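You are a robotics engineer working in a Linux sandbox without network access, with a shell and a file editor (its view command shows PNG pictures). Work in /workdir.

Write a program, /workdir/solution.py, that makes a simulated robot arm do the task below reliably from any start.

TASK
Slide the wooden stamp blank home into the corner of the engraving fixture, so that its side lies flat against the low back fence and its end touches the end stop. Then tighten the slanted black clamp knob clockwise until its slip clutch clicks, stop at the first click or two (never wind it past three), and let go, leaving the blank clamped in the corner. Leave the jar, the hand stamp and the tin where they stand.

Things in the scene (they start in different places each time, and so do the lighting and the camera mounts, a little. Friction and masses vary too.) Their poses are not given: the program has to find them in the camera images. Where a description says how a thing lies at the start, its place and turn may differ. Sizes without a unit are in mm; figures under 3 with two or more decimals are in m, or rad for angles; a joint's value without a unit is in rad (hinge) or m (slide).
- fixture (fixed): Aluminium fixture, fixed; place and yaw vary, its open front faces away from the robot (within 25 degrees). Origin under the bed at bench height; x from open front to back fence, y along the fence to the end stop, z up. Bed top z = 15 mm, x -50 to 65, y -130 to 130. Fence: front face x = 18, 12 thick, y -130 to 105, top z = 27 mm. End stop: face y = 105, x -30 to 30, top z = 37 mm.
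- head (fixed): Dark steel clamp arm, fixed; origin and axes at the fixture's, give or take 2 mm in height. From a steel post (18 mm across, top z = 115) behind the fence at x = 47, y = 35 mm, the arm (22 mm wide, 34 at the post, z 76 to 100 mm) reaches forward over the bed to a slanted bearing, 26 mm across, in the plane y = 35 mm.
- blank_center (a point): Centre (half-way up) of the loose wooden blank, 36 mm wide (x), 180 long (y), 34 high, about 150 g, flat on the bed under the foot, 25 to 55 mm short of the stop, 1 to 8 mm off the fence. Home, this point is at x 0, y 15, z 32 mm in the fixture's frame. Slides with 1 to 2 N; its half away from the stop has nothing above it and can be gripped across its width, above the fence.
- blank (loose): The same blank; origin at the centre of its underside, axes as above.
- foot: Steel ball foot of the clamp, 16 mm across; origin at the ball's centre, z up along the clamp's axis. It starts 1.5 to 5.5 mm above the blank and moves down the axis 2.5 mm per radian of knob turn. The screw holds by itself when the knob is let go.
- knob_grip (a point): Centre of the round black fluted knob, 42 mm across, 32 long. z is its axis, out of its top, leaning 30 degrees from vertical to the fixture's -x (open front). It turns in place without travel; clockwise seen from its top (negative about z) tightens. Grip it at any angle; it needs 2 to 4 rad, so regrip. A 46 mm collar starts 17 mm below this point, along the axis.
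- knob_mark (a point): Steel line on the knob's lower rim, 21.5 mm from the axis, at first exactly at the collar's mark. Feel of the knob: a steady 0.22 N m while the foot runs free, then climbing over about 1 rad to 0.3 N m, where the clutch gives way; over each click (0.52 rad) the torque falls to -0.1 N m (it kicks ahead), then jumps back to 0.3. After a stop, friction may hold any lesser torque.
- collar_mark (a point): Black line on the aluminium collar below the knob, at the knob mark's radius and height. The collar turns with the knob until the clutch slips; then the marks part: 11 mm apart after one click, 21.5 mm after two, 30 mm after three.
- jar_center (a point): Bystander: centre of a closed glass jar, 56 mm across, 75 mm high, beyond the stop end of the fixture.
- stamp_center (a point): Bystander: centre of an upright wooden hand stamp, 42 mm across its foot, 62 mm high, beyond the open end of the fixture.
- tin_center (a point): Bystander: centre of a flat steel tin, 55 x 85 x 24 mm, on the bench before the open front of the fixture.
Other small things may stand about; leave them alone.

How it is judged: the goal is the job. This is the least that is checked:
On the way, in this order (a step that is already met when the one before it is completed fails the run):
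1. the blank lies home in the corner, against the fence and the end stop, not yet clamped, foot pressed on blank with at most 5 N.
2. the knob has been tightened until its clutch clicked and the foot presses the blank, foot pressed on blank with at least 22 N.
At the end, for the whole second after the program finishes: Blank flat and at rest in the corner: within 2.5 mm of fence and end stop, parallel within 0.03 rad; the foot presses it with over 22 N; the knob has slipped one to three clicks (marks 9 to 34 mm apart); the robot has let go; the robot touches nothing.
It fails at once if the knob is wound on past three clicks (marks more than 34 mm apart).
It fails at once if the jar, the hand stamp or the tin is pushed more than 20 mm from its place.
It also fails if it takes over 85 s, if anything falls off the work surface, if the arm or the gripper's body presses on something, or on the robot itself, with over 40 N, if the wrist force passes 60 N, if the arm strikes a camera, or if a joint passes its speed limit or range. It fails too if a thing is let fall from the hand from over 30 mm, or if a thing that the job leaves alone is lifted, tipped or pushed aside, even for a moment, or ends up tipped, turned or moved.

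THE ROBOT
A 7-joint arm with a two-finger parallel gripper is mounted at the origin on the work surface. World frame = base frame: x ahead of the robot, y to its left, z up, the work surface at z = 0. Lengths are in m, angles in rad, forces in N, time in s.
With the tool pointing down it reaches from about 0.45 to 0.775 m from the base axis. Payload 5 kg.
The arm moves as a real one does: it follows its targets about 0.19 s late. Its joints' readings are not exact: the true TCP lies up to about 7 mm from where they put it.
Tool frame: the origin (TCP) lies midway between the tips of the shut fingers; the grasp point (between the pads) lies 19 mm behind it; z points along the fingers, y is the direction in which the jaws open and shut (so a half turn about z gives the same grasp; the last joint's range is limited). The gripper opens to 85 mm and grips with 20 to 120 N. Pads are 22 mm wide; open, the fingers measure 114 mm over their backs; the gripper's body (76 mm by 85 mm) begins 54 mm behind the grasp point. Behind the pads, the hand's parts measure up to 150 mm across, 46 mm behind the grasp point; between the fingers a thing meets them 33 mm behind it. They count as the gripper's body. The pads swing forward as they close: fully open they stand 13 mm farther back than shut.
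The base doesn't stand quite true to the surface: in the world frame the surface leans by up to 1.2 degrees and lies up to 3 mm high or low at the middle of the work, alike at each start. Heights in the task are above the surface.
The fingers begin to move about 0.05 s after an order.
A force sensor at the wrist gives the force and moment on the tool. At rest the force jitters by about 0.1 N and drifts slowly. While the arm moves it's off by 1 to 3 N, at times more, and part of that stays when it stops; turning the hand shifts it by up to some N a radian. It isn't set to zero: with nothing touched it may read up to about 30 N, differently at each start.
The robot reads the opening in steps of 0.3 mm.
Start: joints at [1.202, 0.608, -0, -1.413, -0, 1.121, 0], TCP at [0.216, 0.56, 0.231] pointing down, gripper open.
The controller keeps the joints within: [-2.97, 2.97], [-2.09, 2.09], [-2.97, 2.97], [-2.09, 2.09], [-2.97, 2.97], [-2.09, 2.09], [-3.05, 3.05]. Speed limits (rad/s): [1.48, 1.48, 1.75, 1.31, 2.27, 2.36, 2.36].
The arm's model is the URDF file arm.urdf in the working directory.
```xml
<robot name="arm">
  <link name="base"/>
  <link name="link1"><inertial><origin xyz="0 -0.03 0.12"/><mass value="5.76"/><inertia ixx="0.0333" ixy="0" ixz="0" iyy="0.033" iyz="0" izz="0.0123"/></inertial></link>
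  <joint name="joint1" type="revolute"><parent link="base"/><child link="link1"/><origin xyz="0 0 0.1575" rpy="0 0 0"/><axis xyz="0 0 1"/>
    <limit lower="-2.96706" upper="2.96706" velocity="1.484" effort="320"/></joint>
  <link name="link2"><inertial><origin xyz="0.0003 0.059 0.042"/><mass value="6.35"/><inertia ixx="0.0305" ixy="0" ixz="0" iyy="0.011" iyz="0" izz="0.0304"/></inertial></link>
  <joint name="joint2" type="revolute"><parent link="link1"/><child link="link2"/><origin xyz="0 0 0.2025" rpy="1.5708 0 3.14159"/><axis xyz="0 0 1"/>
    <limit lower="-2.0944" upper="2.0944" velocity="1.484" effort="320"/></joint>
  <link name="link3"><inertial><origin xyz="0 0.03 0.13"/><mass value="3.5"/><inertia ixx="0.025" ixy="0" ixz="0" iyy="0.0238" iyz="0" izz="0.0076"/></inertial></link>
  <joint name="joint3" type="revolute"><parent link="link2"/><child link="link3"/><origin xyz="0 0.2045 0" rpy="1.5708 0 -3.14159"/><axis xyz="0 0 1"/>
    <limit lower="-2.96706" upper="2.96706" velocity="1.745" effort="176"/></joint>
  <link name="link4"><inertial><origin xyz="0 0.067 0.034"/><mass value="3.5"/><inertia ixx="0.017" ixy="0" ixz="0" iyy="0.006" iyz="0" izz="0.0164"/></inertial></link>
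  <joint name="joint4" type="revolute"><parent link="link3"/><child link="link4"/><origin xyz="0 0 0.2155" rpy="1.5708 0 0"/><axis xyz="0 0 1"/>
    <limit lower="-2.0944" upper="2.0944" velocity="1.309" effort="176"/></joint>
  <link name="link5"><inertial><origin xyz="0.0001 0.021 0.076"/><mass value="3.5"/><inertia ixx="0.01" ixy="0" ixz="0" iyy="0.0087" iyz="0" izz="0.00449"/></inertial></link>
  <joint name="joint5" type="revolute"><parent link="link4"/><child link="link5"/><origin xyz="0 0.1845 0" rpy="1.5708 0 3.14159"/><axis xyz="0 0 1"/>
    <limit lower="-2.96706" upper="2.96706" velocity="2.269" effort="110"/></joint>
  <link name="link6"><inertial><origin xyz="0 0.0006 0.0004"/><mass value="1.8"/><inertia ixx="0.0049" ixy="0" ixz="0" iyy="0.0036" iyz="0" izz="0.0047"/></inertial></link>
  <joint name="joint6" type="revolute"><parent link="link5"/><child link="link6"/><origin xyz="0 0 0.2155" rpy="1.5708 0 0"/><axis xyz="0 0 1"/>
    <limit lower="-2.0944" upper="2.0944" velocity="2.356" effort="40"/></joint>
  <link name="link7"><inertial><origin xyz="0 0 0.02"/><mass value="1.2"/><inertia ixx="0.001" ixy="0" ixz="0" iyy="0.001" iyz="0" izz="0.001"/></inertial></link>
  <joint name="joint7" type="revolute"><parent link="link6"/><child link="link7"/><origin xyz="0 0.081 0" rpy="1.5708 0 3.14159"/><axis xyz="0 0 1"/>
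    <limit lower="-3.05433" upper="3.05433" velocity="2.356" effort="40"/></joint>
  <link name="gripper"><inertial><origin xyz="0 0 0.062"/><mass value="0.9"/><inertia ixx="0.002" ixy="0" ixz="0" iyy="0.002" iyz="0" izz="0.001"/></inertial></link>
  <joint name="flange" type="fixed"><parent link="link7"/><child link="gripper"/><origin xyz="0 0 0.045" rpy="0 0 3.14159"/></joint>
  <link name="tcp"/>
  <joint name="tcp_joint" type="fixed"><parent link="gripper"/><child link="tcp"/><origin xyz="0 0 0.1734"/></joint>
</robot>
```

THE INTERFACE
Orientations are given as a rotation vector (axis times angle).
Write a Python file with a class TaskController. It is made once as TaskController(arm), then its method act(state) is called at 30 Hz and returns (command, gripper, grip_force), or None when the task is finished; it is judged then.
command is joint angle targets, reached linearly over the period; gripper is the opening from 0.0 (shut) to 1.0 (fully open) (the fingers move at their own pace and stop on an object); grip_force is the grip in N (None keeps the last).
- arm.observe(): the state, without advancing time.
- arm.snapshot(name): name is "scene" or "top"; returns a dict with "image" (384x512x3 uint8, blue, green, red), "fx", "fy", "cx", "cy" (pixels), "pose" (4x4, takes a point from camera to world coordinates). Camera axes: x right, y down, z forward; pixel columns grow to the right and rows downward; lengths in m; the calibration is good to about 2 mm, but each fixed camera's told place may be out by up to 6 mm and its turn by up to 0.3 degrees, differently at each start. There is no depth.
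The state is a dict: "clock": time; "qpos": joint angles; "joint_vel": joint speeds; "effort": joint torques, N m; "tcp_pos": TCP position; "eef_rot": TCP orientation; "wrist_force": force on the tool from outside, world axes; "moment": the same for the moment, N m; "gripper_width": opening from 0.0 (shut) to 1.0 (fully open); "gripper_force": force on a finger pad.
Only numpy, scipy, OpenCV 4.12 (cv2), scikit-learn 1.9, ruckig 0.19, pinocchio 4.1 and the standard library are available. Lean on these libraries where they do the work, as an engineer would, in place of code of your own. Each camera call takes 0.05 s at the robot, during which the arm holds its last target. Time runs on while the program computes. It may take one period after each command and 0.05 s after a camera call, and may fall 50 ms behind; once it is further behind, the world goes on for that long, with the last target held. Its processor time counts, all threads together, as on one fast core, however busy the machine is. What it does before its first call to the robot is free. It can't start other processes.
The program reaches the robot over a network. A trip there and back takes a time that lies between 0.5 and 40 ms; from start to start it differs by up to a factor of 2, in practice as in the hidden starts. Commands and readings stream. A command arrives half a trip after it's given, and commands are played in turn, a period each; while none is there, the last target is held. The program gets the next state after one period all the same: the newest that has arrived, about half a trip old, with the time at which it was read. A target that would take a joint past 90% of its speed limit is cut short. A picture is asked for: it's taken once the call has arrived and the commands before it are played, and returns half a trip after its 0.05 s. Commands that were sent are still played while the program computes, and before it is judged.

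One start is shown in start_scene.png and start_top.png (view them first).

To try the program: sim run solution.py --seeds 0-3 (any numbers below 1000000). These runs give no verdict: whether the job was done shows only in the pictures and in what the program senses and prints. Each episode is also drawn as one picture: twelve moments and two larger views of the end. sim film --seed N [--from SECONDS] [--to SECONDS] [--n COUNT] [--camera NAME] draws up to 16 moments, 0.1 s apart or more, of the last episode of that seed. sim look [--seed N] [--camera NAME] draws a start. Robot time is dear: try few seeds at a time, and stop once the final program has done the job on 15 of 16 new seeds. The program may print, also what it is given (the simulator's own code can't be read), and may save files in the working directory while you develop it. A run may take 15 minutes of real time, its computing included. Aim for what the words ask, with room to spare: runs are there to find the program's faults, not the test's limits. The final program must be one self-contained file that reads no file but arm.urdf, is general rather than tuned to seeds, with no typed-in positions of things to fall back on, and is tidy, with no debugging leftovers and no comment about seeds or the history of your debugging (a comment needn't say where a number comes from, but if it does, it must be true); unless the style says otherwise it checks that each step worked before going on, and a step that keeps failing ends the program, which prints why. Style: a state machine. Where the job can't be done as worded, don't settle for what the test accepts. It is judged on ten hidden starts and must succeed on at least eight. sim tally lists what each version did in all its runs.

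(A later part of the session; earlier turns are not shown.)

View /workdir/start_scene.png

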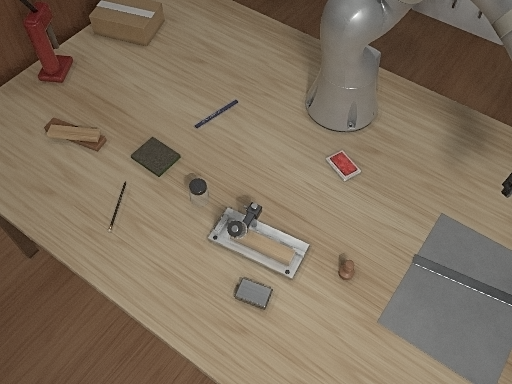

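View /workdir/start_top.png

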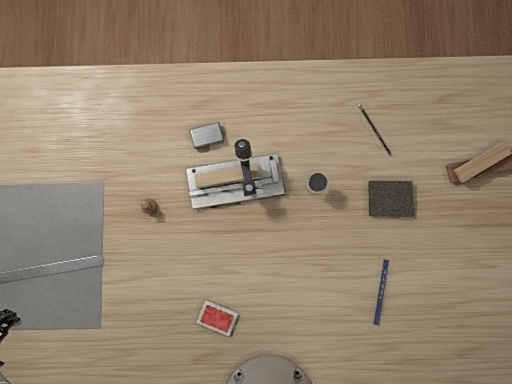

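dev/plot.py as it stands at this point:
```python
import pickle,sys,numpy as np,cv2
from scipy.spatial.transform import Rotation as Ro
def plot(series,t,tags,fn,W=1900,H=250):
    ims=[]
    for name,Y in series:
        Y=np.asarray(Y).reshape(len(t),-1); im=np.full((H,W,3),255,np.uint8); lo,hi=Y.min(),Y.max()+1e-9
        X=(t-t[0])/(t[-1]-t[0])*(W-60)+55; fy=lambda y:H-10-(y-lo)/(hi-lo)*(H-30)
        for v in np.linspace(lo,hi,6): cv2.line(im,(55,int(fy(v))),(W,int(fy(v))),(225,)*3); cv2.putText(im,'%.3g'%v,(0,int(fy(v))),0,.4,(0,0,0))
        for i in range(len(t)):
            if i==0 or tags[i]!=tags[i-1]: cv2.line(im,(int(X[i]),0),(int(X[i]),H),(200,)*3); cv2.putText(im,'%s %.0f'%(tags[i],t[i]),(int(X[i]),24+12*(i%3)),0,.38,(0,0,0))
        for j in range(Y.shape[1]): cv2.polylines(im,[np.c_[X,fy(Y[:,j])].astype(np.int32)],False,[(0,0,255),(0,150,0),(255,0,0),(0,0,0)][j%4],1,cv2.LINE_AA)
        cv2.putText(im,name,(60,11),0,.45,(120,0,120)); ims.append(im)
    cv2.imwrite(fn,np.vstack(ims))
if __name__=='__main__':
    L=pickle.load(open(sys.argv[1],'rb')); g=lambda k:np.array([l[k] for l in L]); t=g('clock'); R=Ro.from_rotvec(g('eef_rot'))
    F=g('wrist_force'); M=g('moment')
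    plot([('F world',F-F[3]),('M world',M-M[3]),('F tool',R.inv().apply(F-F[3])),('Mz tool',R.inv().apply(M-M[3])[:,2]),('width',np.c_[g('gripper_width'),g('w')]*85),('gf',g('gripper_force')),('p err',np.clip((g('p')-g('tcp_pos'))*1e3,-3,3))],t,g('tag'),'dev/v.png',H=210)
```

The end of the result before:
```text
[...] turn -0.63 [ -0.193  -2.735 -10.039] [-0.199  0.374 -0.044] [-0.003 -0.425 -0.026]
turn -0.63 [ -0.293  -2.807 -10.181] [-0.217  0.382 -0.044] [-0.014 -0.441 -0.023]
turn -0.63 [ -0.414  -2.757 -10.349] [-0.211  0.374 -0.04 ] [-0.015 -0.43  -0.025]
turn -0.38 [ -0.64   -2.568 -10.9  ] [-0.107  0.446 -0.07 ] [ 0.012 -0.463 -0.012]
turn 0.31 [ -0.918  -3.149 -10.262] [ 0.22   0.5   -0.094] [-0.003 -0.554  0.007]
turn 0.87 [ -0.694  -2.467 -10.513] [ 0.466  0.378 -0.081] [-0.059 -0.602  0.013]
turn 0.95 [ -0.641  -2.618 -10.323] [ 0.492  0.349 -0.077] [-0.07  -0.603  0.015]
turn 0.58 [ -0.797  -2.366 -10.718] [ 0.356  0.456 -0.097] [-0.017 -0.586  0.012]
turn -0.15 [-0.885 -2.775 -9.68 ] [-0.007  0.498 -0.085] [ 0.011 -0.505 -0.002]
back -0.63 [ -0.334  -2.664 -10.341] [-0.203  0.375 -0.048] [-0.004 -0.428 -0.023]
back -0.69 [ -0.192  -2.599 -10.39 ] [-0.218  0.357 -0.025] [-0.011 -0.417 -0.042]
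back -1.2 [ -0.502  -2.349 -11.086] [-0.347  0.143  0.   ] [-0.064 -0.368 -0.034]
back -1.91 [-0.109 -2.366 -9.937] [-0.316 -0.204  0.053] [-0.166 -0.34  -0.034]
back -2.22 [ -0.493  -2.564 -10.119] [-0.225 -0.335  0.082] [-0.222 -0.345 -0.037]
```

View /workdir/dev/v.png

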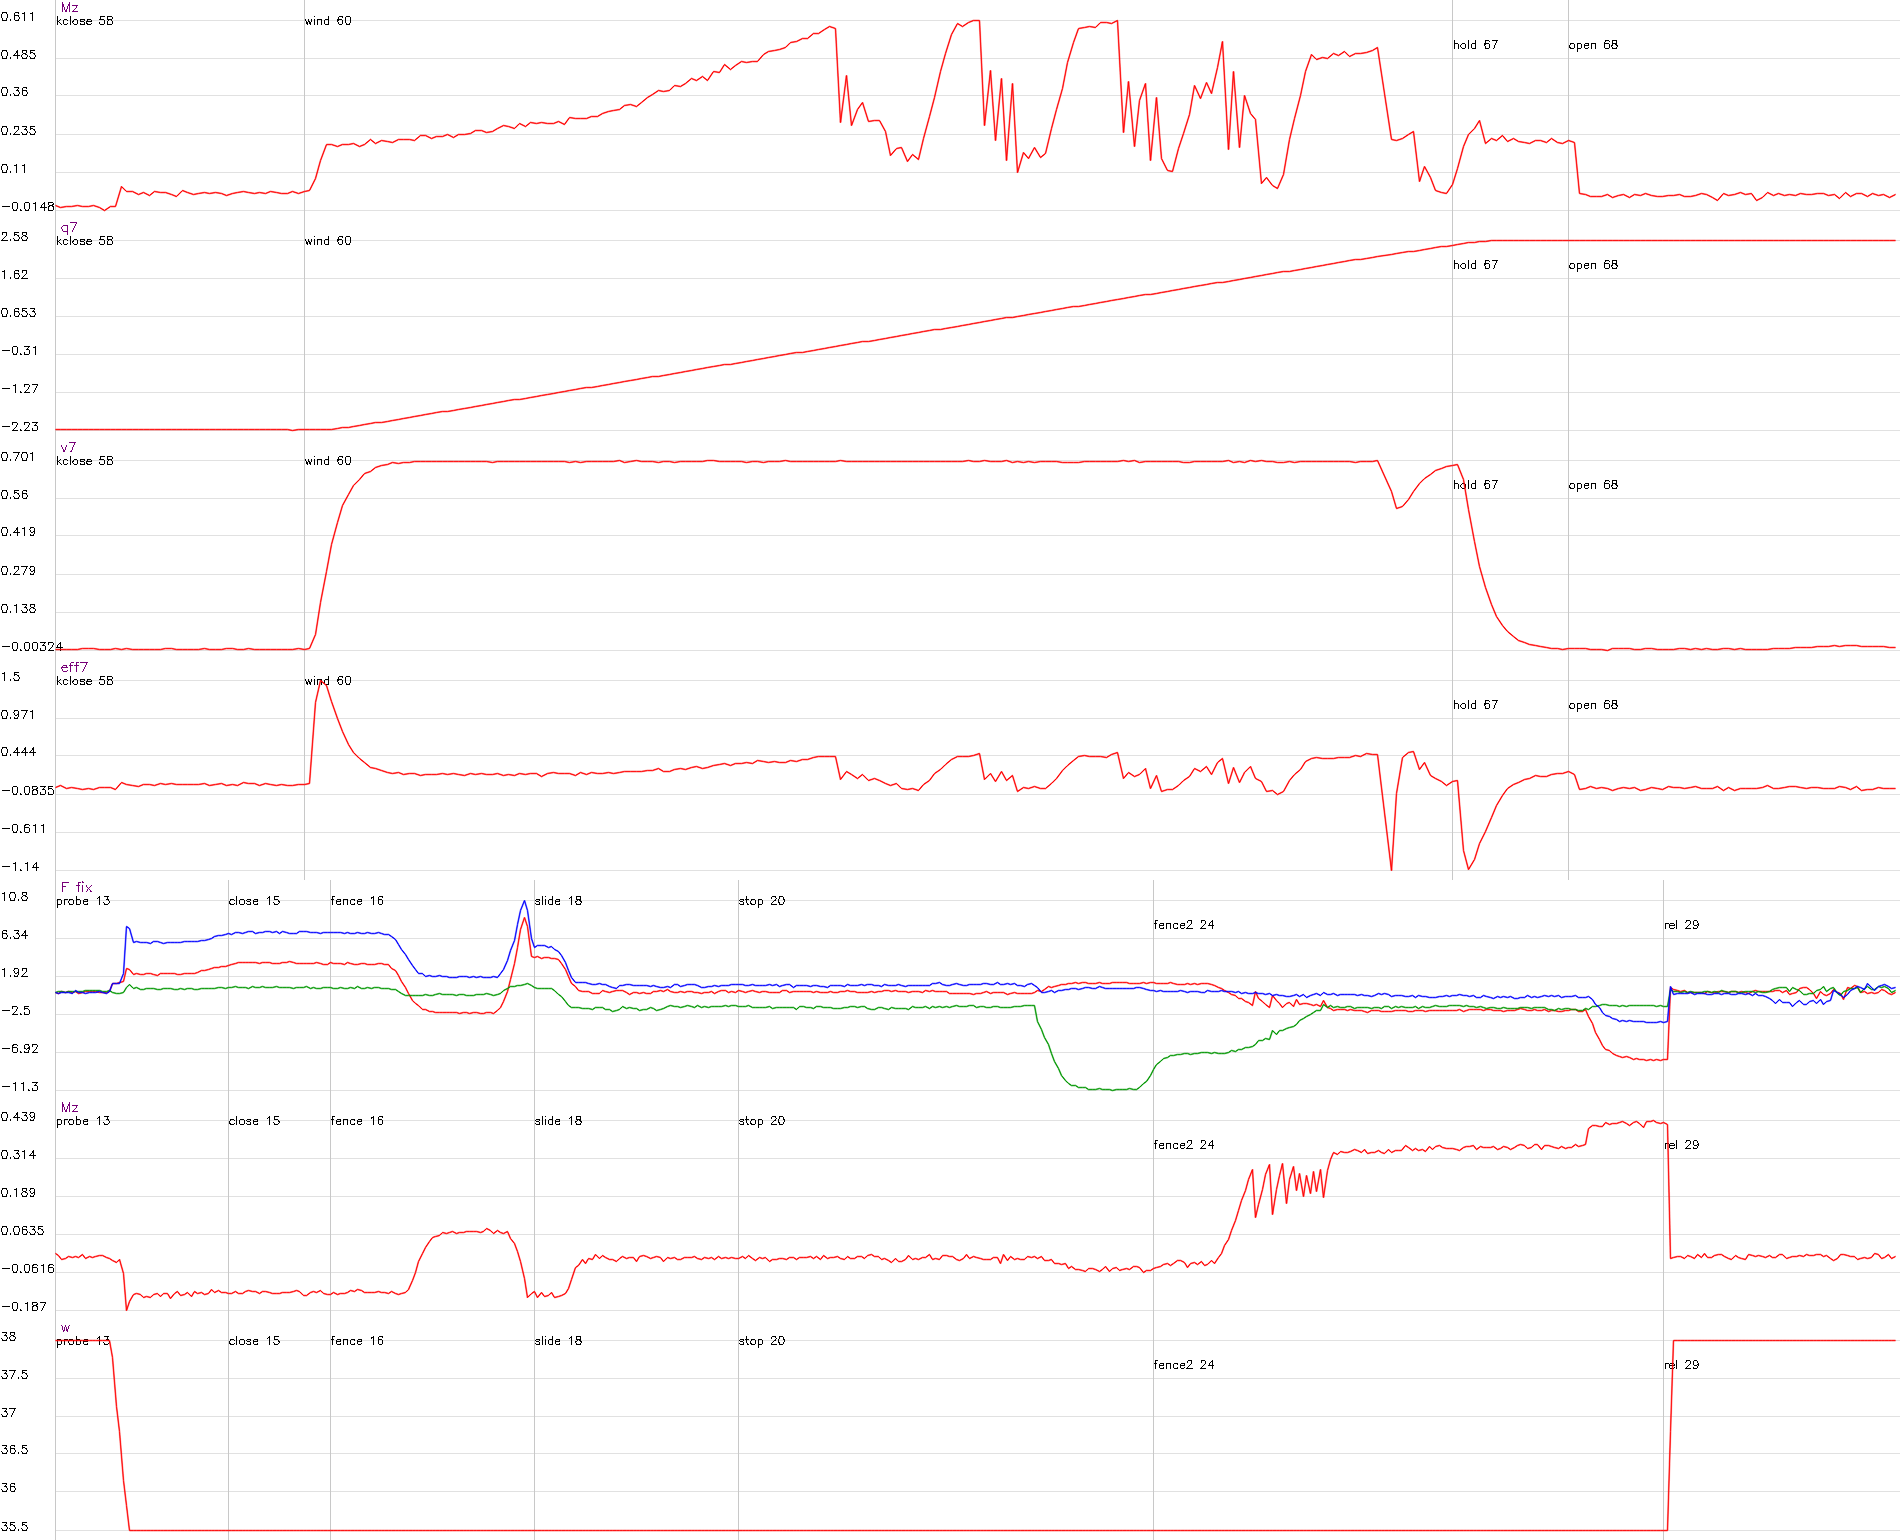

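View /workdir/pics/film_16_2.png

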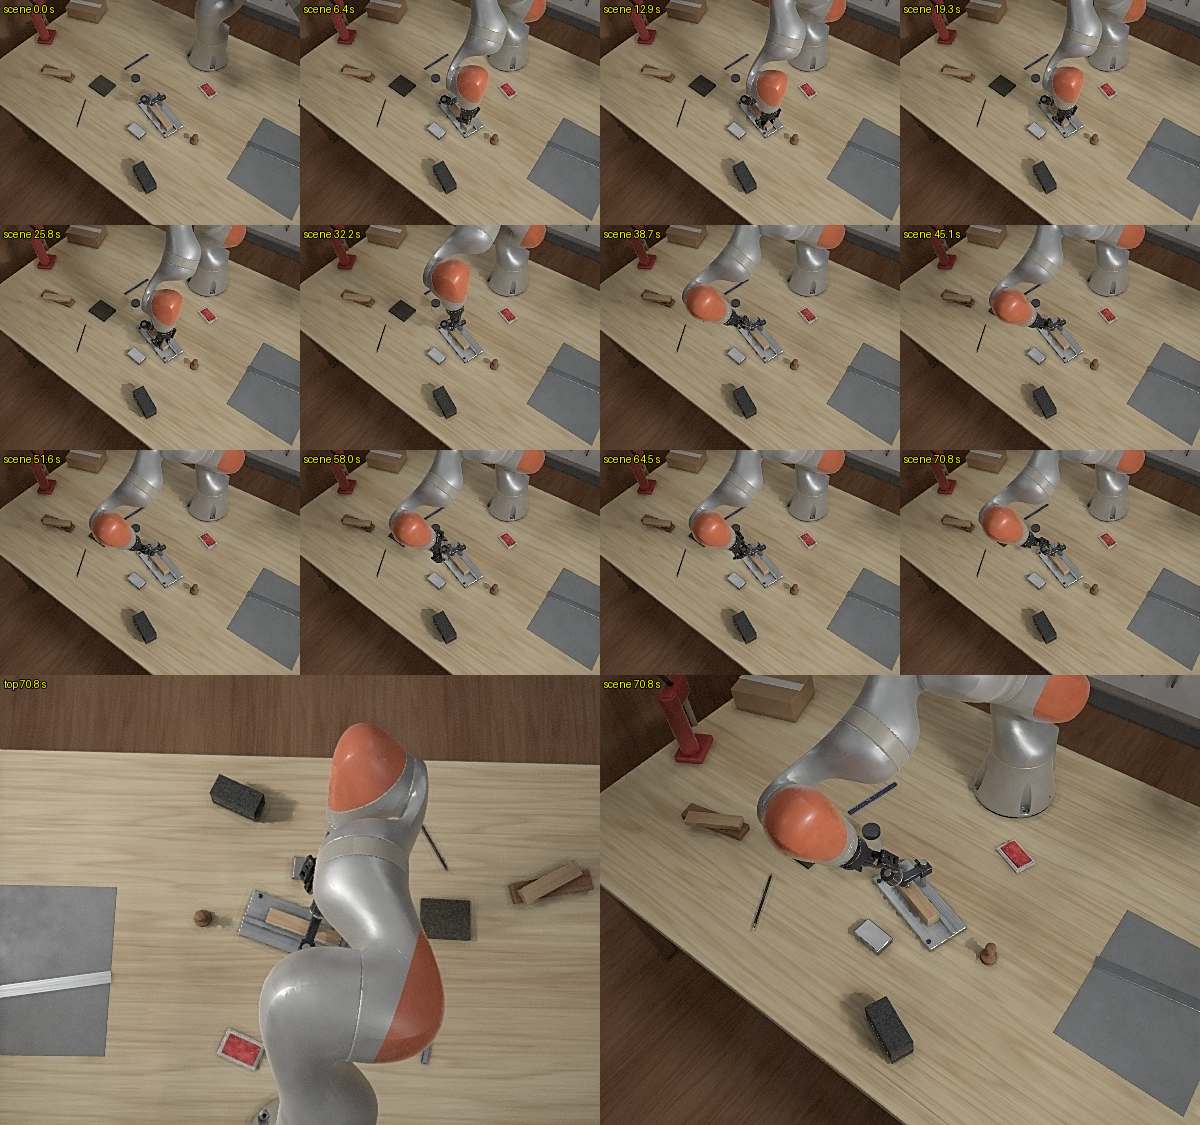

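```bash
cd /workdir; cat > solution.py <<'E'
"""Slide the stamp blank into the fixture's corner and clamp it.

The cameras give the fixture's pose to about a centimetre; touch gives the rest.
The job is a state machine. Each state is a generator that yields once per
control period and returns the next state, or raises StepFailed.
"""
import itertools
from collections import Counter, deque
from enum import Enum, auto

import cv2
import numpy as np
import pinocchio as pin
import ruckig

MM = 1e-3
DT = 1 / 30
UP = np.array([0.0, 0.0, 1.0])
DEADLINE = 79.0                  # s; leaves time to let go and back off
MAX_FAILURES = 3                 # per state

# Parts, in the fixture's frame.
BLANK_WIDTH = 36 * MM
BLANK_TOP = 49 * MM
BLANK_HOME = np.array([0.0, 15 * MM])
KNOB_AXIS = np.array([-0.5, 0.0, np.sqrt(0.75)])
KNOB_CENTRE = np.array([-47.6, 35.0, 135.5]) * MM   # x and z measured in camera pictures
KNOB_HALF_LENGTH = 16 * MM
KNOB_GRIP_WIDTH = 39.5 * MM      # the opening at which both pads meet the fluted knob

# Robot.
JOINT_RANGE = np.array([2.97, 2.09, 2.97, 2.09, 2.97, 2.09, 3.05])
JOINT_SPEED = np.array([1.48, 1.48, 1.75, 1.31, 2.27, 2.36, 2.36])
FULL_OPENING = 85 * MM
PAD_HALF_WIDTH = 11 * MM
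SENSOR_TO_TCP = 0.218            # the wrist moment is taken this far behind the TCP
TRAVEL_HEIGHT = 0.22
BUMP_FORCE = 30.0                # N; more than this means that something is wrong
TOUCH_FORCE = 4.5                # N

# Seating the blank.
GRIP_BEHIND_CENTRE = 64 * MM     # keeps the hand clear of the clamp
GRIP_DEPTH = 18 * MM             # below the blank's top; keeps the tips above the fence
BLANK_GRIP_FORCE = 50.0
BLANK_OPENING = 72 * MM
FENCE_FORCE = 6.0
BED_FORCE = 2.5
STOP_FORCE = 10.0

# Turning the knob.
KNOB_GRIP_FORCE = 50.0
KNOB_HOLD = 13 * MM              # the point this far behind the TCP is held on the knob's axis
KNOB_HOLD_HEIGHT = 2 * MM        # above the knob's centre; keeps the tips off the collar
KNOB_STANDOFF = 45 * MM
HALF_STROKE = 0.9                # rad
TURN_SPEED = 0.6                 # rad/s
MAX_TURN = 5.4                   # rad; the clutch must have clicked by then


class StepFailed(Exception):
    """A step did not have the effect it should have."""


def require(condition, reason):
    if not condition:
        raise StepFailed(reason)


# ---------------------------------------------------------------- vision

def box(xs, ys, zs):
    """Corners of a box whose bounds are given in mm."""
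    return np.array(list(itertools.product(xs, ys, zs))) * MM


def cylinder(origin, axis, diameter, ends):
    """Rim points of a cylinder whose axis is square to y; diameter and ends in mm."""
    angles = np.linspace(0, 2 * np.pi, 20, endpoint=False)[:, None]
    side = np.array([0.0, 1.0, 0.0])
    rim = (np.cos(angles) * side + np.sin(angles) * np.cross(side, axis)) * diameter / 2
    return np.vstack([origin + (rim + end * axis) * MM for end in ends])


def place(points, pose):
    """Points moved by the planar pose (x, y, yaw)."""
    return points @ pin.exp3(UP * pose[2]).T + [pose[0], pose[1], 0.0]


# The fixture as convex solids with their materials, in the order of painting.
BENCH, METAL, WOOD, DARK_STEEL, PLASTIC, CAP = MATERIALS = range(6)
BLANK_SOLID = box((-18, 18), (-90, 90), (15, 49))
BELOW_BLANK = [
    (METAL, box((-50, 65), (-130, 130), (0, 15))),
    (METAL, box((18, 30), (-130, 105), (15, 27))),
    (METAL, box((-30, 30), (105, 117), (15, 37))),
]
ABOVE_BLANK = [
    (DARK_STEEL, box((30, 64), (18, 52), (76, 100))),
    (DARK_STEEL, box((-20, 30), (24, 46), (76, 100))),
    (DARK_STEEL, cylinder(KNOB_CENTRE, KNOB_AXIS, 26, (-62, -24))),
    (METAL, cylinder(np.array([47, 35, 0]) * MM, UP, 18, (100, 115))),
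    (METAL, cylinder(KNOB_CENTRE, KNOB_AXIS, 46, (-23, -17))),
    (PLASTIC, cylinder(KNOB_CENTRE, KNOB_AXIS, 42, (-16, 16))),
    (CAP, cylinder(KNOB_CENTRE, KNOB_AXIS, 17, (16, 16.5))),
]


class View:
    """One picture, in which the fixture and the blank are found by model fitting."""

    def __init__(self, shot):
        intrinsics = np.array([[shot["fx"], 0, shot["cx"]], [0, shot["fy"], shot["cy"]], [0, 0, 1]])
        self.camera = intrinsics @ np.linalg.inv(shot["pose"])[:3]
        blue, green, red = cv2.split(shot["image"].astype(np.float32))
        self.warmth = (red - blue) / (red + blue + 20)   # wood against metal, even in shadow
        self.brightness = np.log(green + 20)

    def project(self, points):
        pixels = points @ self.camera[:, :3].T + self.camera[:, 3]
        return pixels[:, :2] / pixels[:, 2:]

    def search(self):
        """Rough fixture pose: a grey bed with a wooden bar on it, in a plan of the bench."""
        cell, corner, size, half = 4 * MM, (0.15, -0.55), (275, 200), 42
        to_bench = np.array([[0, cell, corner[0]], [cell, 0, corner[1]], [0, 0, 0.02], [0, 0, 1]])
        plan = cv2.warpPerspective(self.warmth, self.camera @ to_bench, size,
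                                   flags=cv2.INTER_LINEAR | cv2.WARP_INVERSE_MAP,
                                   borderMode=cv2.BORDER_REPLICATE)
        ticks = np.arange(-half, half + 1) * cell
        ahead, left = np.meshgrid(ticks, ticks, indexing="ij")
        best_score, best_pose = -np.inf, None
        for yaw in np.pi + np.radians(np.arange(-48, 49, 4)):
            x = np.cos(yaw) * ahead + np.sin(yaw) * left
            y = np.cos(yaw) * left - np.sin(yaw) * ahead
            window = (x > -0.075) & (x < 0.09) & (abs(y) < 0.155)
            bed = (x > -0.05) & (x < 0.065) & (abs(y) < 0.13)
            bar = (abs(x + 0.005) < 0.018) & (y > -0.115) & (y < 0.02)
            metal = bed & ~bar
            wood = window & ~metal
            template = (wood / wood.sum() - metal / metal.sum()).astype(np.float32)
            _, score, _, (col, row) = cv2.minMaxLoc(cv2.matchTemplate(plan, template, cv2.TM_CCORR))
            if score > best_score:
                best_score = score
                best_pose = [corner[0] + (row + half) * cell, corner[1] + (col + half) * cell, yaw]
        require(best_score > 0.05, "the fixture is not in sight")
        return np.array(best_pose)

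    def coverage(self, window, fixture, blank):
        """The share of each material in each pixel of the window."""
        fine = 4
        left, top, width, height = window
        labels = np.full((height * fine, width * fine), BENCH, np.uint8)
        for material, points in BELOW_BLANK + [(WOOD, place(BLANK_SOLID, blank))] + ABOVE_BLANK:
            pixels = (self.project(place(points, fixture)) - [left, top] + 0.5) * fine - 0.5
            outline = cv2.convexHull(np.round(pixels * 16).astype(np.int32))
            cv2.fillConvexPoly(labels, outline, material, shift=4)
        shares = [cv2.resize((labels == material).astype(np.float32), (width, height),
                             interpolation=cv2.INTER_AREA) for material in MATERIALS]
        return cv2.GaussianBlur(np.dstack(shares), (0, 0), 1.0).reshape(-1, len(MATERIALS))

    def locate(self, blank_guess):
        """Poses (x, y, yaw) of the fixture in the world and of the blank in the fixture."""
        fixture = self.search()
        bounds = self.project(place(box((-85, 85), (-150, 150), (0, 170)), fixture))
        bounds = np.clip(bounds, 0, np.array(self.warmth.shape[::-1]) - 1)
        left, top, width, height = window = cv2.boundingRect(bounds.astype(np.float32))
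        features = np.dstack([self.warmth / 0.04, self.brightness / 0.35])
        features = cv2.GaussianBlur(features, (0, 0), 0.6)[top:top + height, left:left + width]
        features = features.reshape(-1, 2)

        def misfit(poses):
            shares = self.coverage(window, poses[:3], poses[3:]).astype(float)
            colours = np.linalg.lstsq(shares.T @ shares, shares.T @ features, rcond=None)[0]
            return (features - shares @ colours).ravel()

        # Gauss-Newton with Cauchy weights; the steps are wide as the drawing is a raster.
        poses = np.r_[fixture, blank_guess]
        steps = np.array([1 * MM, 1 * MM, 0.008, 1 * MM, 1 * MM, 0.01])
        for _ in range(12):
            error = misfit(poses)
            slopes = np.stack([misfit(poses + d) - misfit(poses - d) for d in np.diag(steps)], 1) / 2
            weighted = slopes.T / (1 + (error / 1.5) ** 2)
            change = -np.linalg.lstsq(weighted @ slopes, weighted @ error, rcond=None)[0]
            poses += change * steps
            if abs(change).max() < 0.05:
                break
        return poses


def locate(shots, blank_guess):
    """Fixture and blank poses, averaged over two cameras that must agree."""
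    first, second = (View(shot).locate(blank_guess) for shot in shots)
    gap = first - second
    require(np.linalg.norm(gap[:2]) < 35 * MM and abs(gap[2]) < 0.08,
            "the cameras disagree on where the fixture is")
    mean = (first + second) / 2
    return mean[:3], mean[3:]


# ---------------------------------------------------------------- motion

class Kinematics:
    """Inverse kinematics with joint 3 left where it is, so the elbow stays up."""

    FREE = [0, 1, 3, 4, 5, 6]

    def __init__(self):
        self.model = pin.buildModelFromUrdf("arm.urdf")
        self.data = self.model.createData()
        self.tcp = self.model.getFrameId("tcp")

    def forward(self, q):
        pin.framesForwardKinematics(self.model, self.data, q)
        pose = self.data.oMf[self.tcp]
        return pose.translation.copy(), pose.rotation.copy()

    def inverse(self, position, rotation, q):
        """The solution next to q, or None if there is none within the joints' ranges."""
        q = q.copy()
        for _ in range(60):
            p, r = self.forward(q)
            error = np.r_[position - p, pin.log3(rotation @ r.T)]
            if abs(error).max() < 1e-6:
                return q if (abs(q) < JOINT_RANGE - 0.01).all() else None
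            jacobian = pin.computeFrameJacobian(self.model, self.data, q, self.tcp,
                                                pin.LOCAL_WORLD_ALIGNED)
            change = np.linalg.lstsq(jacobian[:, self.FREE], error, rcond=None)[0]
            q[self.FREE] += change / max(1.0, abs(change).max() / 0.2)
        return None


def profile(start, goal, speed, acceleration):
    """Jerk-limited positions from rest to rest, one per period."""
    start, goal, speed, acceleration = np.broadcast_arrays(
        np.atleast_1d(start), goal, speed, acceleration)
    request = ruckig.InputParameter(len(start))
    request.current_position = start.tolist()
    request.target_position = goal.tolist()
    request.max_velocity = speed.tolist()
    request.max_acceleration = acceleration.tolist()
    request.max_jerk = (8 * acceleration).tolist()
    request.synchronization = ruckig.Synchronization.Phase
    path = ruckig.Trajectory(len(start))
    ruckig.Ruckig(len(start)).calculate(request, path)
    count = int(path.duration / DT) + 1
    return [np.array(path.at_time(path.duration * (i + 1) / count)[0]) for i in range(count)]


class Robot:
    """The arm's targets and readings, and the motions built on them."""

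    def __init__(self, kinematics, state):
        self.kinematics = kinematics
        self.state = state
        self.q = np.array(state["qpos"])
        self.position, self.rotation = kinematics.forward(self.q)
        self.opening = FULL_OPENING
        self.grip_force = 20.0

    def command(self):
        return self.q, float(np.clip(self.opening / FULL_OPENING, 0, 1)), self.grip_force

    @property
    def wrench(self):
        return np.r_[self.state["wrist_force"], self.state["moment"]]

    @property
    def width(self):
        return self.state["gripper_width"] * FULL_OPENING

    def holds(self, width):
        return abs(self.width - width) < 5 * MM and self.state["gripper_force"] > self.grip_force / 2

    def solve(self, position, rotation):
        q = self.kinematics.inverse(position, rotation, self.q)
        require(q is not None, "a pose is out of reach")
        return q

    def aim(self, position, rotation=None):
        rotation = self.rotation if rotation is None else rotation
        self.q = self.solve(position, rotation)
        self.position, self.rotation = position, rotation

    def wait(self, seconds):
        for _ in range(round(seconds / DT)):
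            yield

    def tare(self):
        """Come to rest and return the mean wrench."""
        yield from self.wait(0.3)
        readings = []
        for _ in range(5):
            readings.append(self.wrench)
            yield
        return np.mean(readings, axis=0)

    def guarded(self, motion):
        """Run a motion through free space; stop if it meets something."""
        zero = self.wrench[:3]
        for _ in motion:
            if np.linalg.norm(self.wrench[:3] - zero) > BUMP_FORCE:
                self.aim(*self.kinematics.forward(np.array(self.state["qpos"])))
                raise StepFailed("the hand bumped into something")
            yield

    def move_joints(self, goal):
        for self.q in profile(self.q, goal, 0.7 * JOINT_SPEED, 2.5):
            self.position, self.rotation = self.kinematics.forward(self.q)
            yield

    def move_line(self, goal, speed=0.2):
        start = self.position
        length = max(np.linalg.norm(goal - start), 1e-6)
        for (distance,) in profile(0.0, length, speed, 0.6):
            self.aim(start + (goal - start) * distance / length)
            yield

    def set_opening(self, opening):
        self.opening = opening
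        for _ in range(round(1.5 / DT)):
            if abs(self.width - opening) < 2 * MM:
                return
            yield

    def touch(self, direction, reach, what):
        """Creep along direction until contact, spring back, and return the point of contact."""
        zero = yield from self.tare()
        start = self.position
        while (zero - self.wrench)[:3] @ direction < TOUCH_FORCE:
            require((self.position - start) @ direction < reach, f"the fingers did not meet {what}")
            self.aim(self.position + direction * 5 * MM * DT)
            yield
        contact = np.array(self.state["tcp_pos"])
        self.aim(self.position - direction * 3 * MM)
        yield
        return contact

    def feel_offset(self, width, zero):
        """Close slowly on a thing until a finger meets it; return its offset along the jaws."""
        jaws = self.rotation[:, 1]
        self.grip_force = 20.0
        while True:
            push = (self.wrench - zero)[:3] @ jaws
            if abs(push) > 2.5 or self.state["gripper_force"] > 6:
                offset = np.sign(push) * max(self.width - width, 0.0) / 2
                self.opening = min(self.width + 3 * MM, FULL_OPENING)
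                return offset
            require(self.width > width - 8 * MM, "there is nothing between the fingers")
            self.opening -= 22 * MM * DT
            yield


# ---------------------------------------------------------------- the knob

class KnobGrip:
    """Hand poses that turn about the knob's axis.

    Where the arm is too short to point along that axis, the hand leans towards
    the base, about the direction of the jaws, so the pads still lie flat on the knob.
    """

    def __init__(self, centre, axis, lean):
        self.centre, self.axis, self.lean = centre, axis, lean
        outward = np.array([centre[0], centre[1], 0.0])
        jaws = np.cross(axis, outward)
        jaws /= np.linalg.norm(jaws)
        self.midway = pin.exp3(-jaws * lean) @ np.column_stack([np.cross(axis, jaws), jaws, -axis])
        self.midway = self.midway @ pin.exp3(UP * np.pi) if self.midway[:, 0] @ outward < 0 else self.midway

    def pose(self, angle, height=KNOB_HOLD_HEIGHT):
        rotation = pin.exp3(self.axis * angle) @ self.midway
        return self.centre + self.axis * height + rotation[:, 2] * KNOB_HOLD, rotation

    def torque(self, load, rotation):
        """The knob's resistance to clockwise turning, from the load at the wrist."""
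        lever = -rotation[:, 2] * (SENSOR_TO_TCP - KNOB_HOLD)
        return self.axis @ (load[3:] + np.cross(lever, load[:3]))


class ClickDetector:
    """A click is a deep fall of the torque, followed by its return."""

    FALL, RETURN = 0.22, 0.2     # N m; the clutch's whole swing is 0.4
    LONGEST_DIP = 0.45           # rad

    def __init__(self):
        self.raw = deque(maxlen=3)
        self.recent = deque(maxlen=round(0.5 / (TURN_SPEED * DT)))
        self.dip = []

    def clicked(self, torque):
        self.raw.append(torque)
        torque = np.mean(self.raw)
        self.recent.append(torque)
        if self.dip or max(self.recent) - torque > self.FALL:
            self.dip.append(torque)
        return bool(self.dip) and (torque - min(self.dip) > self.RETURN and torque > 0.15
                                   or len(self.dip) * TURN_SPEED * DT > self.LONGEST_DIP)


# ---------------------------------------------------------------- the job

class State(Enum):
    LOOK = auto()
    TOUCH_BLANK = auto()
    GRIP_BLANK = auto()
    PRESS_TO_FENCE = auto()
    SLIDE_TO_STOP = auto()
    CHECK_BLANK = auto()
    TOUCH_KNOB = auto()
    CENTRE_ON_KNOB = auto()
    GRIP_KNOB = auto()
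    TURN_KNOB = auto()
    SWING_BACK = auto()
    LET_GO = auto()
    DONE = auto()


class TaskController:
    def __init__(self, arm):
        cv2.setNumThreads(1)
        self.arm = arm
        self.kinematics = Kinematics()
        self.robot = None
        self.state = State.LOOK
        self.fixture = None          # pose (x, y, yaw) in the world, as seen
        self.axes = None             # the fixture's axes in the world
        self.origin = None           # the fixture's origin, corrected by touch
        self.blank = np.array([-4.5 * MM, -25 * MM, 0.0])   # in the fixture; starts the first fit
        self.zero = None             # the wrench with nothing touched
        self.grip = None             # KnobGrip
        self.angle = 0.0             # of the hand about the knob's axis
        self.swing_zero = None       # the wrench with nothing touched, as a polynomial in angle
        self.turned = 0.0
        # For each state, what it does and where to start again if it fails.
        self.states = {
            State.LOOK: (self.look, State.LOOK),
            State.TOUCH_BLANK: (self.touch_blank, State.LOOK),
            State.GRIP_BLANK: (self.grip_blank, State.LOOK),
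            State.PRESS_TO_FENCE: (self.press_to_fence, State.LOOK),
            State.SLIDE_TO_STOP: (self.slide_to_stop, State.LOOK),
            State.CHECK_BLANK: (self.check_blank, State.LOOK),
            State.TOUCH_KNOB: (self.touch_knob, State.TOUCH_KNOB),
            State.CENTRE_ON_KNOB: (self.centre_on_knob, State.TOUCH_KNOB),
            State.GRIP_KNOB: (self.grip_knob, State.TOUCH_KNOB),
            State.TURN_KNOB: (self.turn_knob, State.TOUCH_KNOB),
            State.SWING_BACK: (self.swing_back, State.TOUCH_KNOB),
            State.LET_GO: (self.let_go, None),
        }
        self.machine = self.run()

    def act(self, state):
        if self.robot is None:
            self.robot = Robot(self.kinematics, state)
        self.robot.state = state
        try:
            next(self.machine)
        except StopIteration:
            return None
        return self.robot.command()

    def run(self):
        failures = Counter()
        while self.state is not State.DONE:
            action, restart = self.states[self.state]
            try:
                self.state = yield from self.in_time(action())
            except StepFailed as failure:
                print(f"{self.state.name} failed: {failure}")
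                failures[self.state] += 1
                yield from self.back_off()
                if (restart is None or failures[self.state] >= MAX_FAILURES
                        or self.turned >= MAX_TURN or self.robot.state["clock"] > DEADLINE):
                    print(f"Giving up in {self.state.name}: {failure}")
                    return
                self.state = restart

    def in_time(self, action):
        while True:
            require(self.robot.state["clock"] < DEADLINE or self.state is State.LET_GO, "out of time")
            try:
                next(action)
            except StopIteration as end:
                return end.value
            yield

    # Helpers shared by the states.

    def in_world(self, point):
        return self.origin + self.axes @ point

    def survey(self):
        """Swing the arm out of the cameras' way; return the fixture's and the blank's poses."""
        robot = self.robot
        if self.fixture is not None:
            aside = robot.q.copy()
            aside[0] = np.arctan2(self.fixture[1], self.fixture[0]) + 0.8
            yield from robot.guarded(robot.move_joints(aside))
        yield from robot.wait(0.2)
        return locate([self.arm.snapshot(name) for name in ("top", "scene")], self.blank)

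    def check_home(self):
        self.blank = np.r_[BLANK_HOME, 0.0]
        _, self.blank = yield from self.survey()
        off_fence, off_stop = BLANK_HOME - self.blank[:2]
        report = (f"{off_fence / MM:.1f} mm off the fence, {off_stop / MM:.1f} mm off the stop, "
                  f"{self.blank[2]:.3f} rad askew")
        require(off_fence < 2.5 * MM and off_stop < 3 * MM and abs(self.blank[2]) < 0.03,
                f"the blank looks {report}")
        return report

    def back_off(self):
        """Open the hand and draw it back to travel height."""
        robot = self.robot
        if robot.opening > 0:
            yield from robot.set_opening(max(robot.opening, BLANK_OPENING))
        try:
            if robot.position[2] < TRAVEL_HEIGHT - 0.05:
                yield from robot.move_line(robot.position - robot.rotation[:, 2] * 20 * MM)
            yield from robot.move_line(np.r_[robot.position[:2], TRAVEL_HEIGHT])
        except StepFailed as failure:
            print(f"Could not back off all the way: {failure}")

    # The blank.

    def look(self):
        self.fixture, self.blank = yield from self.survey()
        require(-25 * MM < self.blank[0] < 4 * MM and -55 * MM < self.blank[1] < 20 * MM,
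                "the blank is not on the bed")
        self.axes = pin.exp3(UP * self.fixture[2])
        self.origin = np.r_[self.fixture[:2], 0.0]
        return State.TOUCH_BLANK

    def touch_blank(self):
        """Learn the blank's height with the shut fingers."""
        robot = self.robot
        self.blank[1] = max(self.blank[1], BLANK_HOME[1] - 55 * MM)
        spot = self.in_world(place(np.array([0, -GRIP_BEHIND_CENTRE, BLANK_TOP]), self.blank))
        above = np.r_[spot[:2], TRAVEL_HEIGHT]
        across = self.axes[:, 0]
        options = [self.kinematics.inverse(above, np.column_stack([np.cross(UP, jaws), jaws, -UP]),
                                           robot.q) for jaws in (across, -across)]
        options = [q for q in options if q is not None]
        require(options, "the blank is out of reach")
        robot.opening = 0.0
        yield from robot.guarded(robot.move_joints(min(options, key=lambda q: abs(q[6]))))
        yield from robot.guarded(robot.move_line(spot + UP * 13 * MM))
        contact = yield from robot.touch(-UP, 26 * MM, "the blank's top")
        self.origin[2] = contact[2] - BLANK_TOP
        return State.GRIP_BLANK

    def grip_blank(self):
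        robot = self.robot
        yield from robot.wait(0.2)
        yield from robot.set_opening(BLANK_OPENING)
        height = self.origin[2] + BLANK_TOP - GRIP_DEPTH
        yield from robot.guarded(robot.move_line(np.r_[robot.position[:2], height], 0.04))
        self.zero = yield from robot.tare()
        offset = yield from robot.feel_offset(BLANK_WIDTH, self.zero)
        yield from robot.move_line(robot.position + robot.rotation[:, 1] * offset)
        yield from robot.wait(0.2)
        robot.opening, robot.grip_force = BLANK_WIDTH - 10 * MM, BLANK_GRIP_FORCE
        yield from robot.wait(0.4)
        require(robot.holds(BLANK_WIDTH), "the blank is not in the grip")
        return State.PRESS_TO_FENCE

    def blank_push(self):
        """Force and yaw moment that the hand puts on the blank, in the fixture's axes."""
        load = self.zero - self.robot.wrench
        return self.axes.T @ load[:3], load[5]

    def steer_blank(self, speed, approach=False):
        """Move one period along the fence, keeping the blank on the bed and flat on the fence."""
        robot = self.robot
        require(robot.holds(BLANK_WIDTH), "the blank slipped from the grip")
        force, moment = self.blank_push()
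        require(np.linalg.norm(force) < 1.3 * BUMP_FORCE, "the blank is jammed")
        inward = 4 * MM if approach else 0.22 * MM * (FENCE_FORCE - force[0])
        upward = 0.09 * MM * (-BED_FORCE - force[2])
        # The blank lies flat when the fence pushes back at the middle of its length.
        turn = 0.04 * (-GRIP_BEHIND_CENTRE * force[0] - moment)
        robot.aim(robot.position + self.axes @ [inward, speed, upward] * DT,
                  pin.exp3(UP * turn * DT) @ robot.rotation)
        return force, moment

    def press_to_fence(self):
        robot = self.robot
        start = robot.position
        touched, firm = False, 0
        for _ in range(round(9 / DT)):
            force, moment = self.steer_blank(0.0, approach=not touched)
            # Friction on the bed grows with the downward force and must not pass for the fence.
            touched = force[0] > (0.6 * FENCE_FORCE if touched else FENCE_FORCE) + 0.4 * max(-force[2] - BED_FORCE, 0)
            flat = abs(moment + GRIP_BEHIND_CENTRE * force[0]) < 0.25
            firm = firm + 1 if touched and flat else 0
            if firm * DT > 0.5:
                return State.SLIDE_TO_STOP
            require((robot.position - start) @ self.axes[:, 0] < 28 * MM, "the fence was not met")
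            yield
        raise StepFailed("the blank does not settle against the fence")

    def slide_to_stop(self):
        robot = self.robot
        start = robot.position
        expected = BLANK_HOME[1] - self.blank[1]
        drag = deque(maxlen=30)
        while True:
            remaining = expected - (robot.position - start) @ self.axes[:, 1]
            require(remaining > -12 * MM, "the end stop was not met")
            force, _ = self.steer_blank(10 * MM if remaining > 6 * MM else 4 * MM)
            drag.append(force[1])
            if force[1] > max(STOP_FORCE, np.median(drag) + 5) and remaining < 12 * MM:
                break
            require(force[1] < 25, "the blank sticks short of the end stop")
            yield
        for _ in range(round(1.0 / DT)):
            force, _ = self.steer_blank(0.2 * MM * (max(STOP_FORCE, np.median(drag) + 3) - force[1]))
            yield
        require(force[0] > FENCE_FORCE / 2 and force[1] > STOP_FORCE / 2,
                "the blank does not bear on both the fence and the end stop")
        across = self.axes[:, 0]
        self.origin += across * ((robot.state["tcp_pos"] - self.origin) @ across)
        return State.CHECK_BLANK

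    def check_blank(self):
        robot = self.robot
        robot.grip_force = 20.0
        yield from robot.set_opening(BLANK_OPENING)
        yield from robot.guarded(robot.move_line(np.r_[robot.position[:2], TRAVEL_HEIGHT]))
        report = yield from self.check_home()
        print(f"The blank is home: {report}.")
        return State.TOUCH_KNOB

    # The knob.

    def plan_grip(self):
        """The grip with the least lean that leaves the arm some reach to spare."""
        facing = np.array([np.arctan2(self.origin[1], self.origin[0]), 0.8, 0, -1.0, 0, 1.7, 0])
        for lean in np.arange(0.0, 0.55, 0.05):
            grip = KnobGrip(self.in_world(KNOB_CENTRE), self.axes @ KNOB_AXIS, lean)
            poses = [grip.pose(0.0, KNOB_STANDOFF), grip.pose(-HALF_STROKE), grip.pose(HALF_STROKE)]
            solutions = [self.kinematics.inverse(*pose, facing) for pose in poses]
            if all(q is not None and q[3] < -0.5 and q[5] < 2.0 for q in solutions):
                return grip, solutions[0]
        raise StepFailed("the knob is out of reach")

    def touch_knob(self):
        """Learn where the knob lies along its axis, with the shut fingers on its top."""
        robot = self.robot
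        self.grip, facing = self.plan_grip()
        grip, self.angle = self.grip, 0.0
        standoff, rotation = grip.pose(0.0, KNOB_STANDOFF)
        above = self.kinematics.inverse(np.r_[standoff[:2], TRAVEL_HEIGHT], rotation, facing)
        require(above is not None, "the space above the knob is out of reach")
        robot.opening = 0.0
        yield from robot.guarded(robot.move_joints(above))
        yield from robot.guarded(robot.move_line(standoff))
        contact = yield from robot.touch(-grip.axis, 32 * MM, "the knob's top")
        top = contact - grip.axis * PAD_HALF_WIDTH * np.sin(grip.lean)
        grip.centre += grip.axis * ((top - grip.centre) @ grip.axis - KNOB_HALF_LENGTH)
        return State.CENTRE_ON_KNOB

    def swing(self, angle):
        """Turn the open hand about the knob, and learn what the sensor reads on the way."""
        robot = self.robot
        angles, wrenches = [], []
        for (self.angle,) in profile(self.angle, angle, 1.4, 3.0):
            robot.aim(*self.grip.pose(self.angle))
            yield
            angles.append(self.measured_angle())
            wrenches.append(robot.wrench)
        yield from robot.wait(0.25)
        for _ in range(6):
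            yield
            angles.append(self.measured_angle())
            wrenches.append(robot.wrench)
        self.zero = np.mean(wrenches[-5:], axis=0)
        self.swing_zero = np.polynomial.polynomial.polyfit(angles, wrenches, 2)

    def measured_angle(self):
        rotation = pin.exp3(np.array(self.robot.state["eef_rot"]))
        return pin.log3(rotation @ self.grip.midway.T) @ self.grip.axis

    def centre_on_knob(self):
        """Feel for the knob with the jaws at both ends of the stroke."""
        robot, grip = self.robot, self.grip
        yield from robot.wait(0.2)
        yield from robot.set_opening(FULL_OPENING)
        yield from robot.guarded(robot.move_line(grip.pose(0.0)[0], 0.05))

        yield from robot.guarded(self.swing(-HALF_STROKE))
        first = robot.rotation[:, 1]
        grip.centre += first * (yield from robot.feel_offset(KNOB_GRIP_WIDTH, self.zero))
        robot.opening = FULL_OPENING
        yield from robot.move_line(grip.pose(self.angle)[0])

        yield from robot.guarded(self.swing(HALF_STROKE))
        offset = yield from robot.feel_offset(KNOB_GRIP_WIDTH, self.zero)
        unknown = np.cross(grip.axis, first)
        grip.centre += unknown * offset / (unknown @ robot.rotation[:, 1])
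        yield from robot.move_line(grip.pose(self.angle)[0])
        yield from robot.wait(0.2)
        return State.GRIP_KNOB

    def follow_knob(self):
        """Give way to the knob's forces for one period; return the knob's torque."""
        robot, grip = self.robot, self.grip
        load = robot.wrench - np.polynomial.polynomial.polyval(self.measured_angle(), self.swing_zero)
        require(np.linalg.norm(load[:3]) < 1.3 * BUMP_FORCE, "the hand strains against the knob")
        grip.centre += 0.13 * MM * load[:3] * DT
        robot.aim(*grip.pose(self.angle))
        return grip.torque(load, pin.exp3(np.array(robot.state["eef_rot"])))

    def grip_knob(self):
        robot = self.robot
        robot.grip_force = KNOB_GRIP_FORCE
        for _ in range(round(1.1 / DT)):
            robot.opening = max(robot.opening - 35 * MM * DT, KNOB_GRIP_WIDTH - 12 * MM)
            self.follow_knob()
            yield
        require(robot.holds(KNOB_GRIP_WIDTH), "the knob is not in the grip")
        return State.TURN_KNOB

    def turn_knob(self):
        """One clockwise stroke, cut short by the first click."""
        robot = self.robot
        detector = ClickDetector()
        clicked = False
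        for (angle,) in profile(self.angle, -HALF_STROKE, TURN_SPEED, 4.0):
            self.turned += self.angle - angle
            self.angle = angle
            torque = self.follow_knob()
            require(robot.holds(KNOB_GRIP_WIDTH), "the knob slipped from the grip")
            require(torque < 0.9, "the knob is jammed")
            clicked = detector.clicked(torque)
            if clicked:
                break
            yield
        for _ in range(round(0.3 / DT)):
            self.follow_knob()
            yield
        if clicked:
            print(f"The clutch clicked after {self.turned:.2f} rad.")
            return State.LET_GO
        require(self.turned < MAX_TURN or detector.dip, "the clutch does not click")
        return State.SWING_BACK

    def swing_back(self):
        yield from self.robot.set_opening(KNOB_GRIP_WIDTH + 14 * MM)
        yield from self.robot.guarded(self.swing(HALF_STROKE))
        return State.GRIP_KNOB

    def let_go(self):
        robot = self.robot
        yield from robot.set_opening(FULL_OPENING)
        yield from robot.guarded(self.swing(0.0))
        yield from robot.guarded(robot.move_line(self.grip.pose(0.0, KNOB_STANDOFF)[0]))
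        yield from robot.guarded(robot.move_line(np.r_[robot.position[:2], TRAVEL_HEIGHT]))
        report = yield from self.check_home()
        print(f"Done: the blank is clamped {report}.")
        return State.DONE
E
cat > dev/mk.sh <<'E'
cat solution.py dev/logger.py > dev/logged.py
E
cat > dev/logger.py <<'E'

import pickle as _pk
_Base=TaskController
class TaskController(_Base):
    def __init__(s,arm):
        super().__init__(arm); s.log=[]; s.tq=np.nan; s.shots=[]; s.fh=None
        class A:
            def snapshot(_,n):
                r=arm.snapshot(n); s.shots.append(r); return r
        s.arm=A()
    def follow_knob(s):
        s.tq=super().follow_knob(); return s.tq
    def act(s,st):
        s.tq=0.; old=s.state; n=len(s.shots); r=super().act(st)
        if s.fixture is None: return r
        if s.fh is None:
            nm='data/r_%d_%d.pkl'%(s.fixture[0]*1e3,s.fixture[1]*1e3); s.fh=open(nm,'wb',buffering=0); print(nm,s.fixture.round(3),s.blank.round(4)); n=0
        if old!=s.state and s.state is State.GRIP_KNOB and old is State.CENTRE_ON_KNOB: print('lean %.2f'%s.grip.lean,'knob shift',(s.axes.T@(s.grip.centre-s.in_world(KNOB_CENTRE))*1e3).round(1),'origin',(s.axes.T@(s.origin-np.r_[s.fixture[:2],0])*1e3).round(1))
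        s.fh.write(_pk.dumps(dict(st,tag=s.state.name,tq=s.tq,p=s.robot.position,w=s.robot.opening,yaw=s.fixture[2],ang=s.angle,zero=s.zero,shots=s.shots[n:],R=s.robot.rotation)))
        return r
E
cat > dev/a2.py <<'E'
import sys; sys.path.insert(0,'dev')
from plot import *
def load(fn):
    L=[]; f=open(fn,'rb')
    while True:
        try: L.append(pickle.load(f))
        except Exception: return L
if __name__=='__main__':
  ims=[]
  for fn in sys.argv[1:]:
    L=load(fn); g=lambda k:np.array([l[k] for l in L]); t=g('clock'); R=Ro.from_rotvec(g('eef_rot')); tag=g('tag')
    Z=np.array([l['zero'] if l['zero'] is not None else np.r_[L[0]['wrist_force'],L[0]['moment']] for l in L]); F=g('wrist_force')-Z[:,:3]; M=g('moment')-Z[:,3:]; Rf=Ro.from_rotvec([0,0,L[0]['yaw']])
    H=750//len(sys.argv[1:])//3 if len(sys.argv)>2 else 200
    j=np.where(np.isin(tag,['TOUCH_BLANK','GRIP_BLANK','PRESS_TO_FENCE','SLIDE_TO_STOP']))[0][120:]; P=Rf.inv().apply(g('tcp_pos'))*1e3
    yaw=(R*R[j[0]].inv()).as_rotvec()[:,2]*100
    k=np.where(tag=='PRESS_TO_FENCE')[0][0]
    plot([('F fix',Rf.inv().apply(F)[j]),('Mz',M[j,2]),('dx,yaw(crad),dz',np.clip(np.c_[P[j,0]-P[k,0],yaw[j],P[j,2]-P[k,2]],-12,12))],t[j],tag[j],'dev/a.png',H=H); ims.append(cv2.imread('dev/a.png'))
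    i=np.where(np.isin(tag,['TOUCH_KNOB','CENTRE_ON_KNOB','GRIP_KNOB','TURN_KNOB','SWING_BACK','LET_GO']))[0][60:]
    if len(i): plot([('F tool',R.inv().apply(F)[i]),('tq',g('tq')[i]),('w, gf',np.c_[g('gripper_width')*85,g('gripper_force')][i])],t[i],tag[i],'dev/a.png',H=H); ims.append(cv2.imread('dev/a.png'))
  cv2.imwrite('dev/v.png',np.vstack(ims))
E
sh dev/mk.sh; cat > dev/offline.py <<'E'
import sys; sys.path.insert(0,'.')
from solution import *
import pickle,glob,time
np.set_printoptions(precision=3,suppress=True,linewidth=200)
for fn in sorted(glob.glob('data/p_*.pkl')):
    d=pickle.load(open(fn,'rb')); c=TaskController(None); t=time.time()
    c.fixture,b=locate([d['top'][0],d['scene'][0]],c.blank); t=time.time()-t
    c.axes=pin.exp3(UP*c.fixture[2]); c.origin=np.r_[c.fixture[:2],0]; g,q=c.plan_grip()
    print(c.fixture,b*1e3,'%.2f lean %.2f'%(t,g.lean),q,g.midway[:,2])
E
OMP_NUM_THREADS=1 python3 dev/offline.py
```

```text
[0.54  0.024 3.498] [ -4.455 -55.226  -8.292] 0.39 lean 0.00 [ 0.087  1.104  0.    -0.788 -0.136  1.755  0.132] [-0.469 -0.175 -0.866]
[0.655 0.07  2.751] [ -3.925 -13.259 -18.117] 0.42 lean 0.20 [-0.063  1.208  0.    -0.529  0.198  1.702 -0.127] [-0.277  0.213 -0.937]
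[0.512 0.011 2.813] [ -6.375 -21.424 -17.569] 0.40 lean 0.00 [-0.129  0.975  0.    -1.044  0.1    1.637 -0.118] [-0.473  0.161 -0.866]
[0.498 0.013 3.203] [ -3.022 -39.193  -7.608] 0.30 lean 0.00 [-0.012  0.988  0.    -1.018 -0.037  1.658  0.043] [-0.499 -0.03  -0.866]
[0.481 0.14  2.965] [ -7.728  -9.957 -19.107] 0.37 lean 0.00 [ 0.099  0.926  0.    -1.139  0.136  1.583 -0.169] [-0.492  0.088 -0.866]
[0.55  0.105 2.803] [ -2.869 -24.962  -3.729] 0.33 lean 0.00 [ 0.002  1.059  0.    -0.877  0.169  1.701 -0.173] [-0.472  0.166 -0.866]
[0.438 0.054 3.039] [ -4.984 -38.214   7.284] 0.36 lean 0.00 [-0.004  0.836  0.    -1.315  0.049  1.512 -0.07 ] [-0.497  0.051 -0.866]
[0.525 0.163 2.924] [ -3.607 -25.949 -14.13 ] 0.37 lean 0.00 [ 0.113  1.032  0.    -0.931  0.164  1.677 -0.174] [-0.488  0.108 -0.866]
[ 0.604 -0.026  3.357] [ -7.053 -27.484 -26.507] 0.35 lean 0.15 [-0.011  1.185  0.    -0.583 -0.133  1.735  0.096] [-0.353 -0.127 -0.927]
[0.497 0.05  3.36 ] [ -7.772 -25.658 -17.058] 0.30 lean 0.00 [ 0.086  0.992  0.    -1.009 -0.066  1.659  0.077] [-0.488 -0.109 -0.866]
[ 0.504 -0.028  2.852] [ -5.738 -12.727   0.46 ] 0.39 lean 0.00 [-0.174  0.979  0.    -1.037  0.058  1.647 -0.069] [-0.479  0.143 -0.866]
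[0.437 0.064 2.763] [ -1.791 -23.285  -9.056] 0.39 lean 0.00 [-0.076  0.791  0.    -1.401  0.15   1.455 -0.217] [-0.465  0.185 -0.866]
[0.553 0.161 2.873] [ -0.782 -13.742   4.53 ] 0.41 lean 0.00 [ 0.094  1.097  0.    -0.802  0.181  1.735 -0.173] [-0.482  0.133 -0.866]
[0.439 0.08  2.947] [ -2.246 -10.487  -4.136] 0.34 lean 0.00 [ 0.007  0.825  0.    -1.335  0.101  1.496 -0.143] [-0.491  0.097 -0.866]
```

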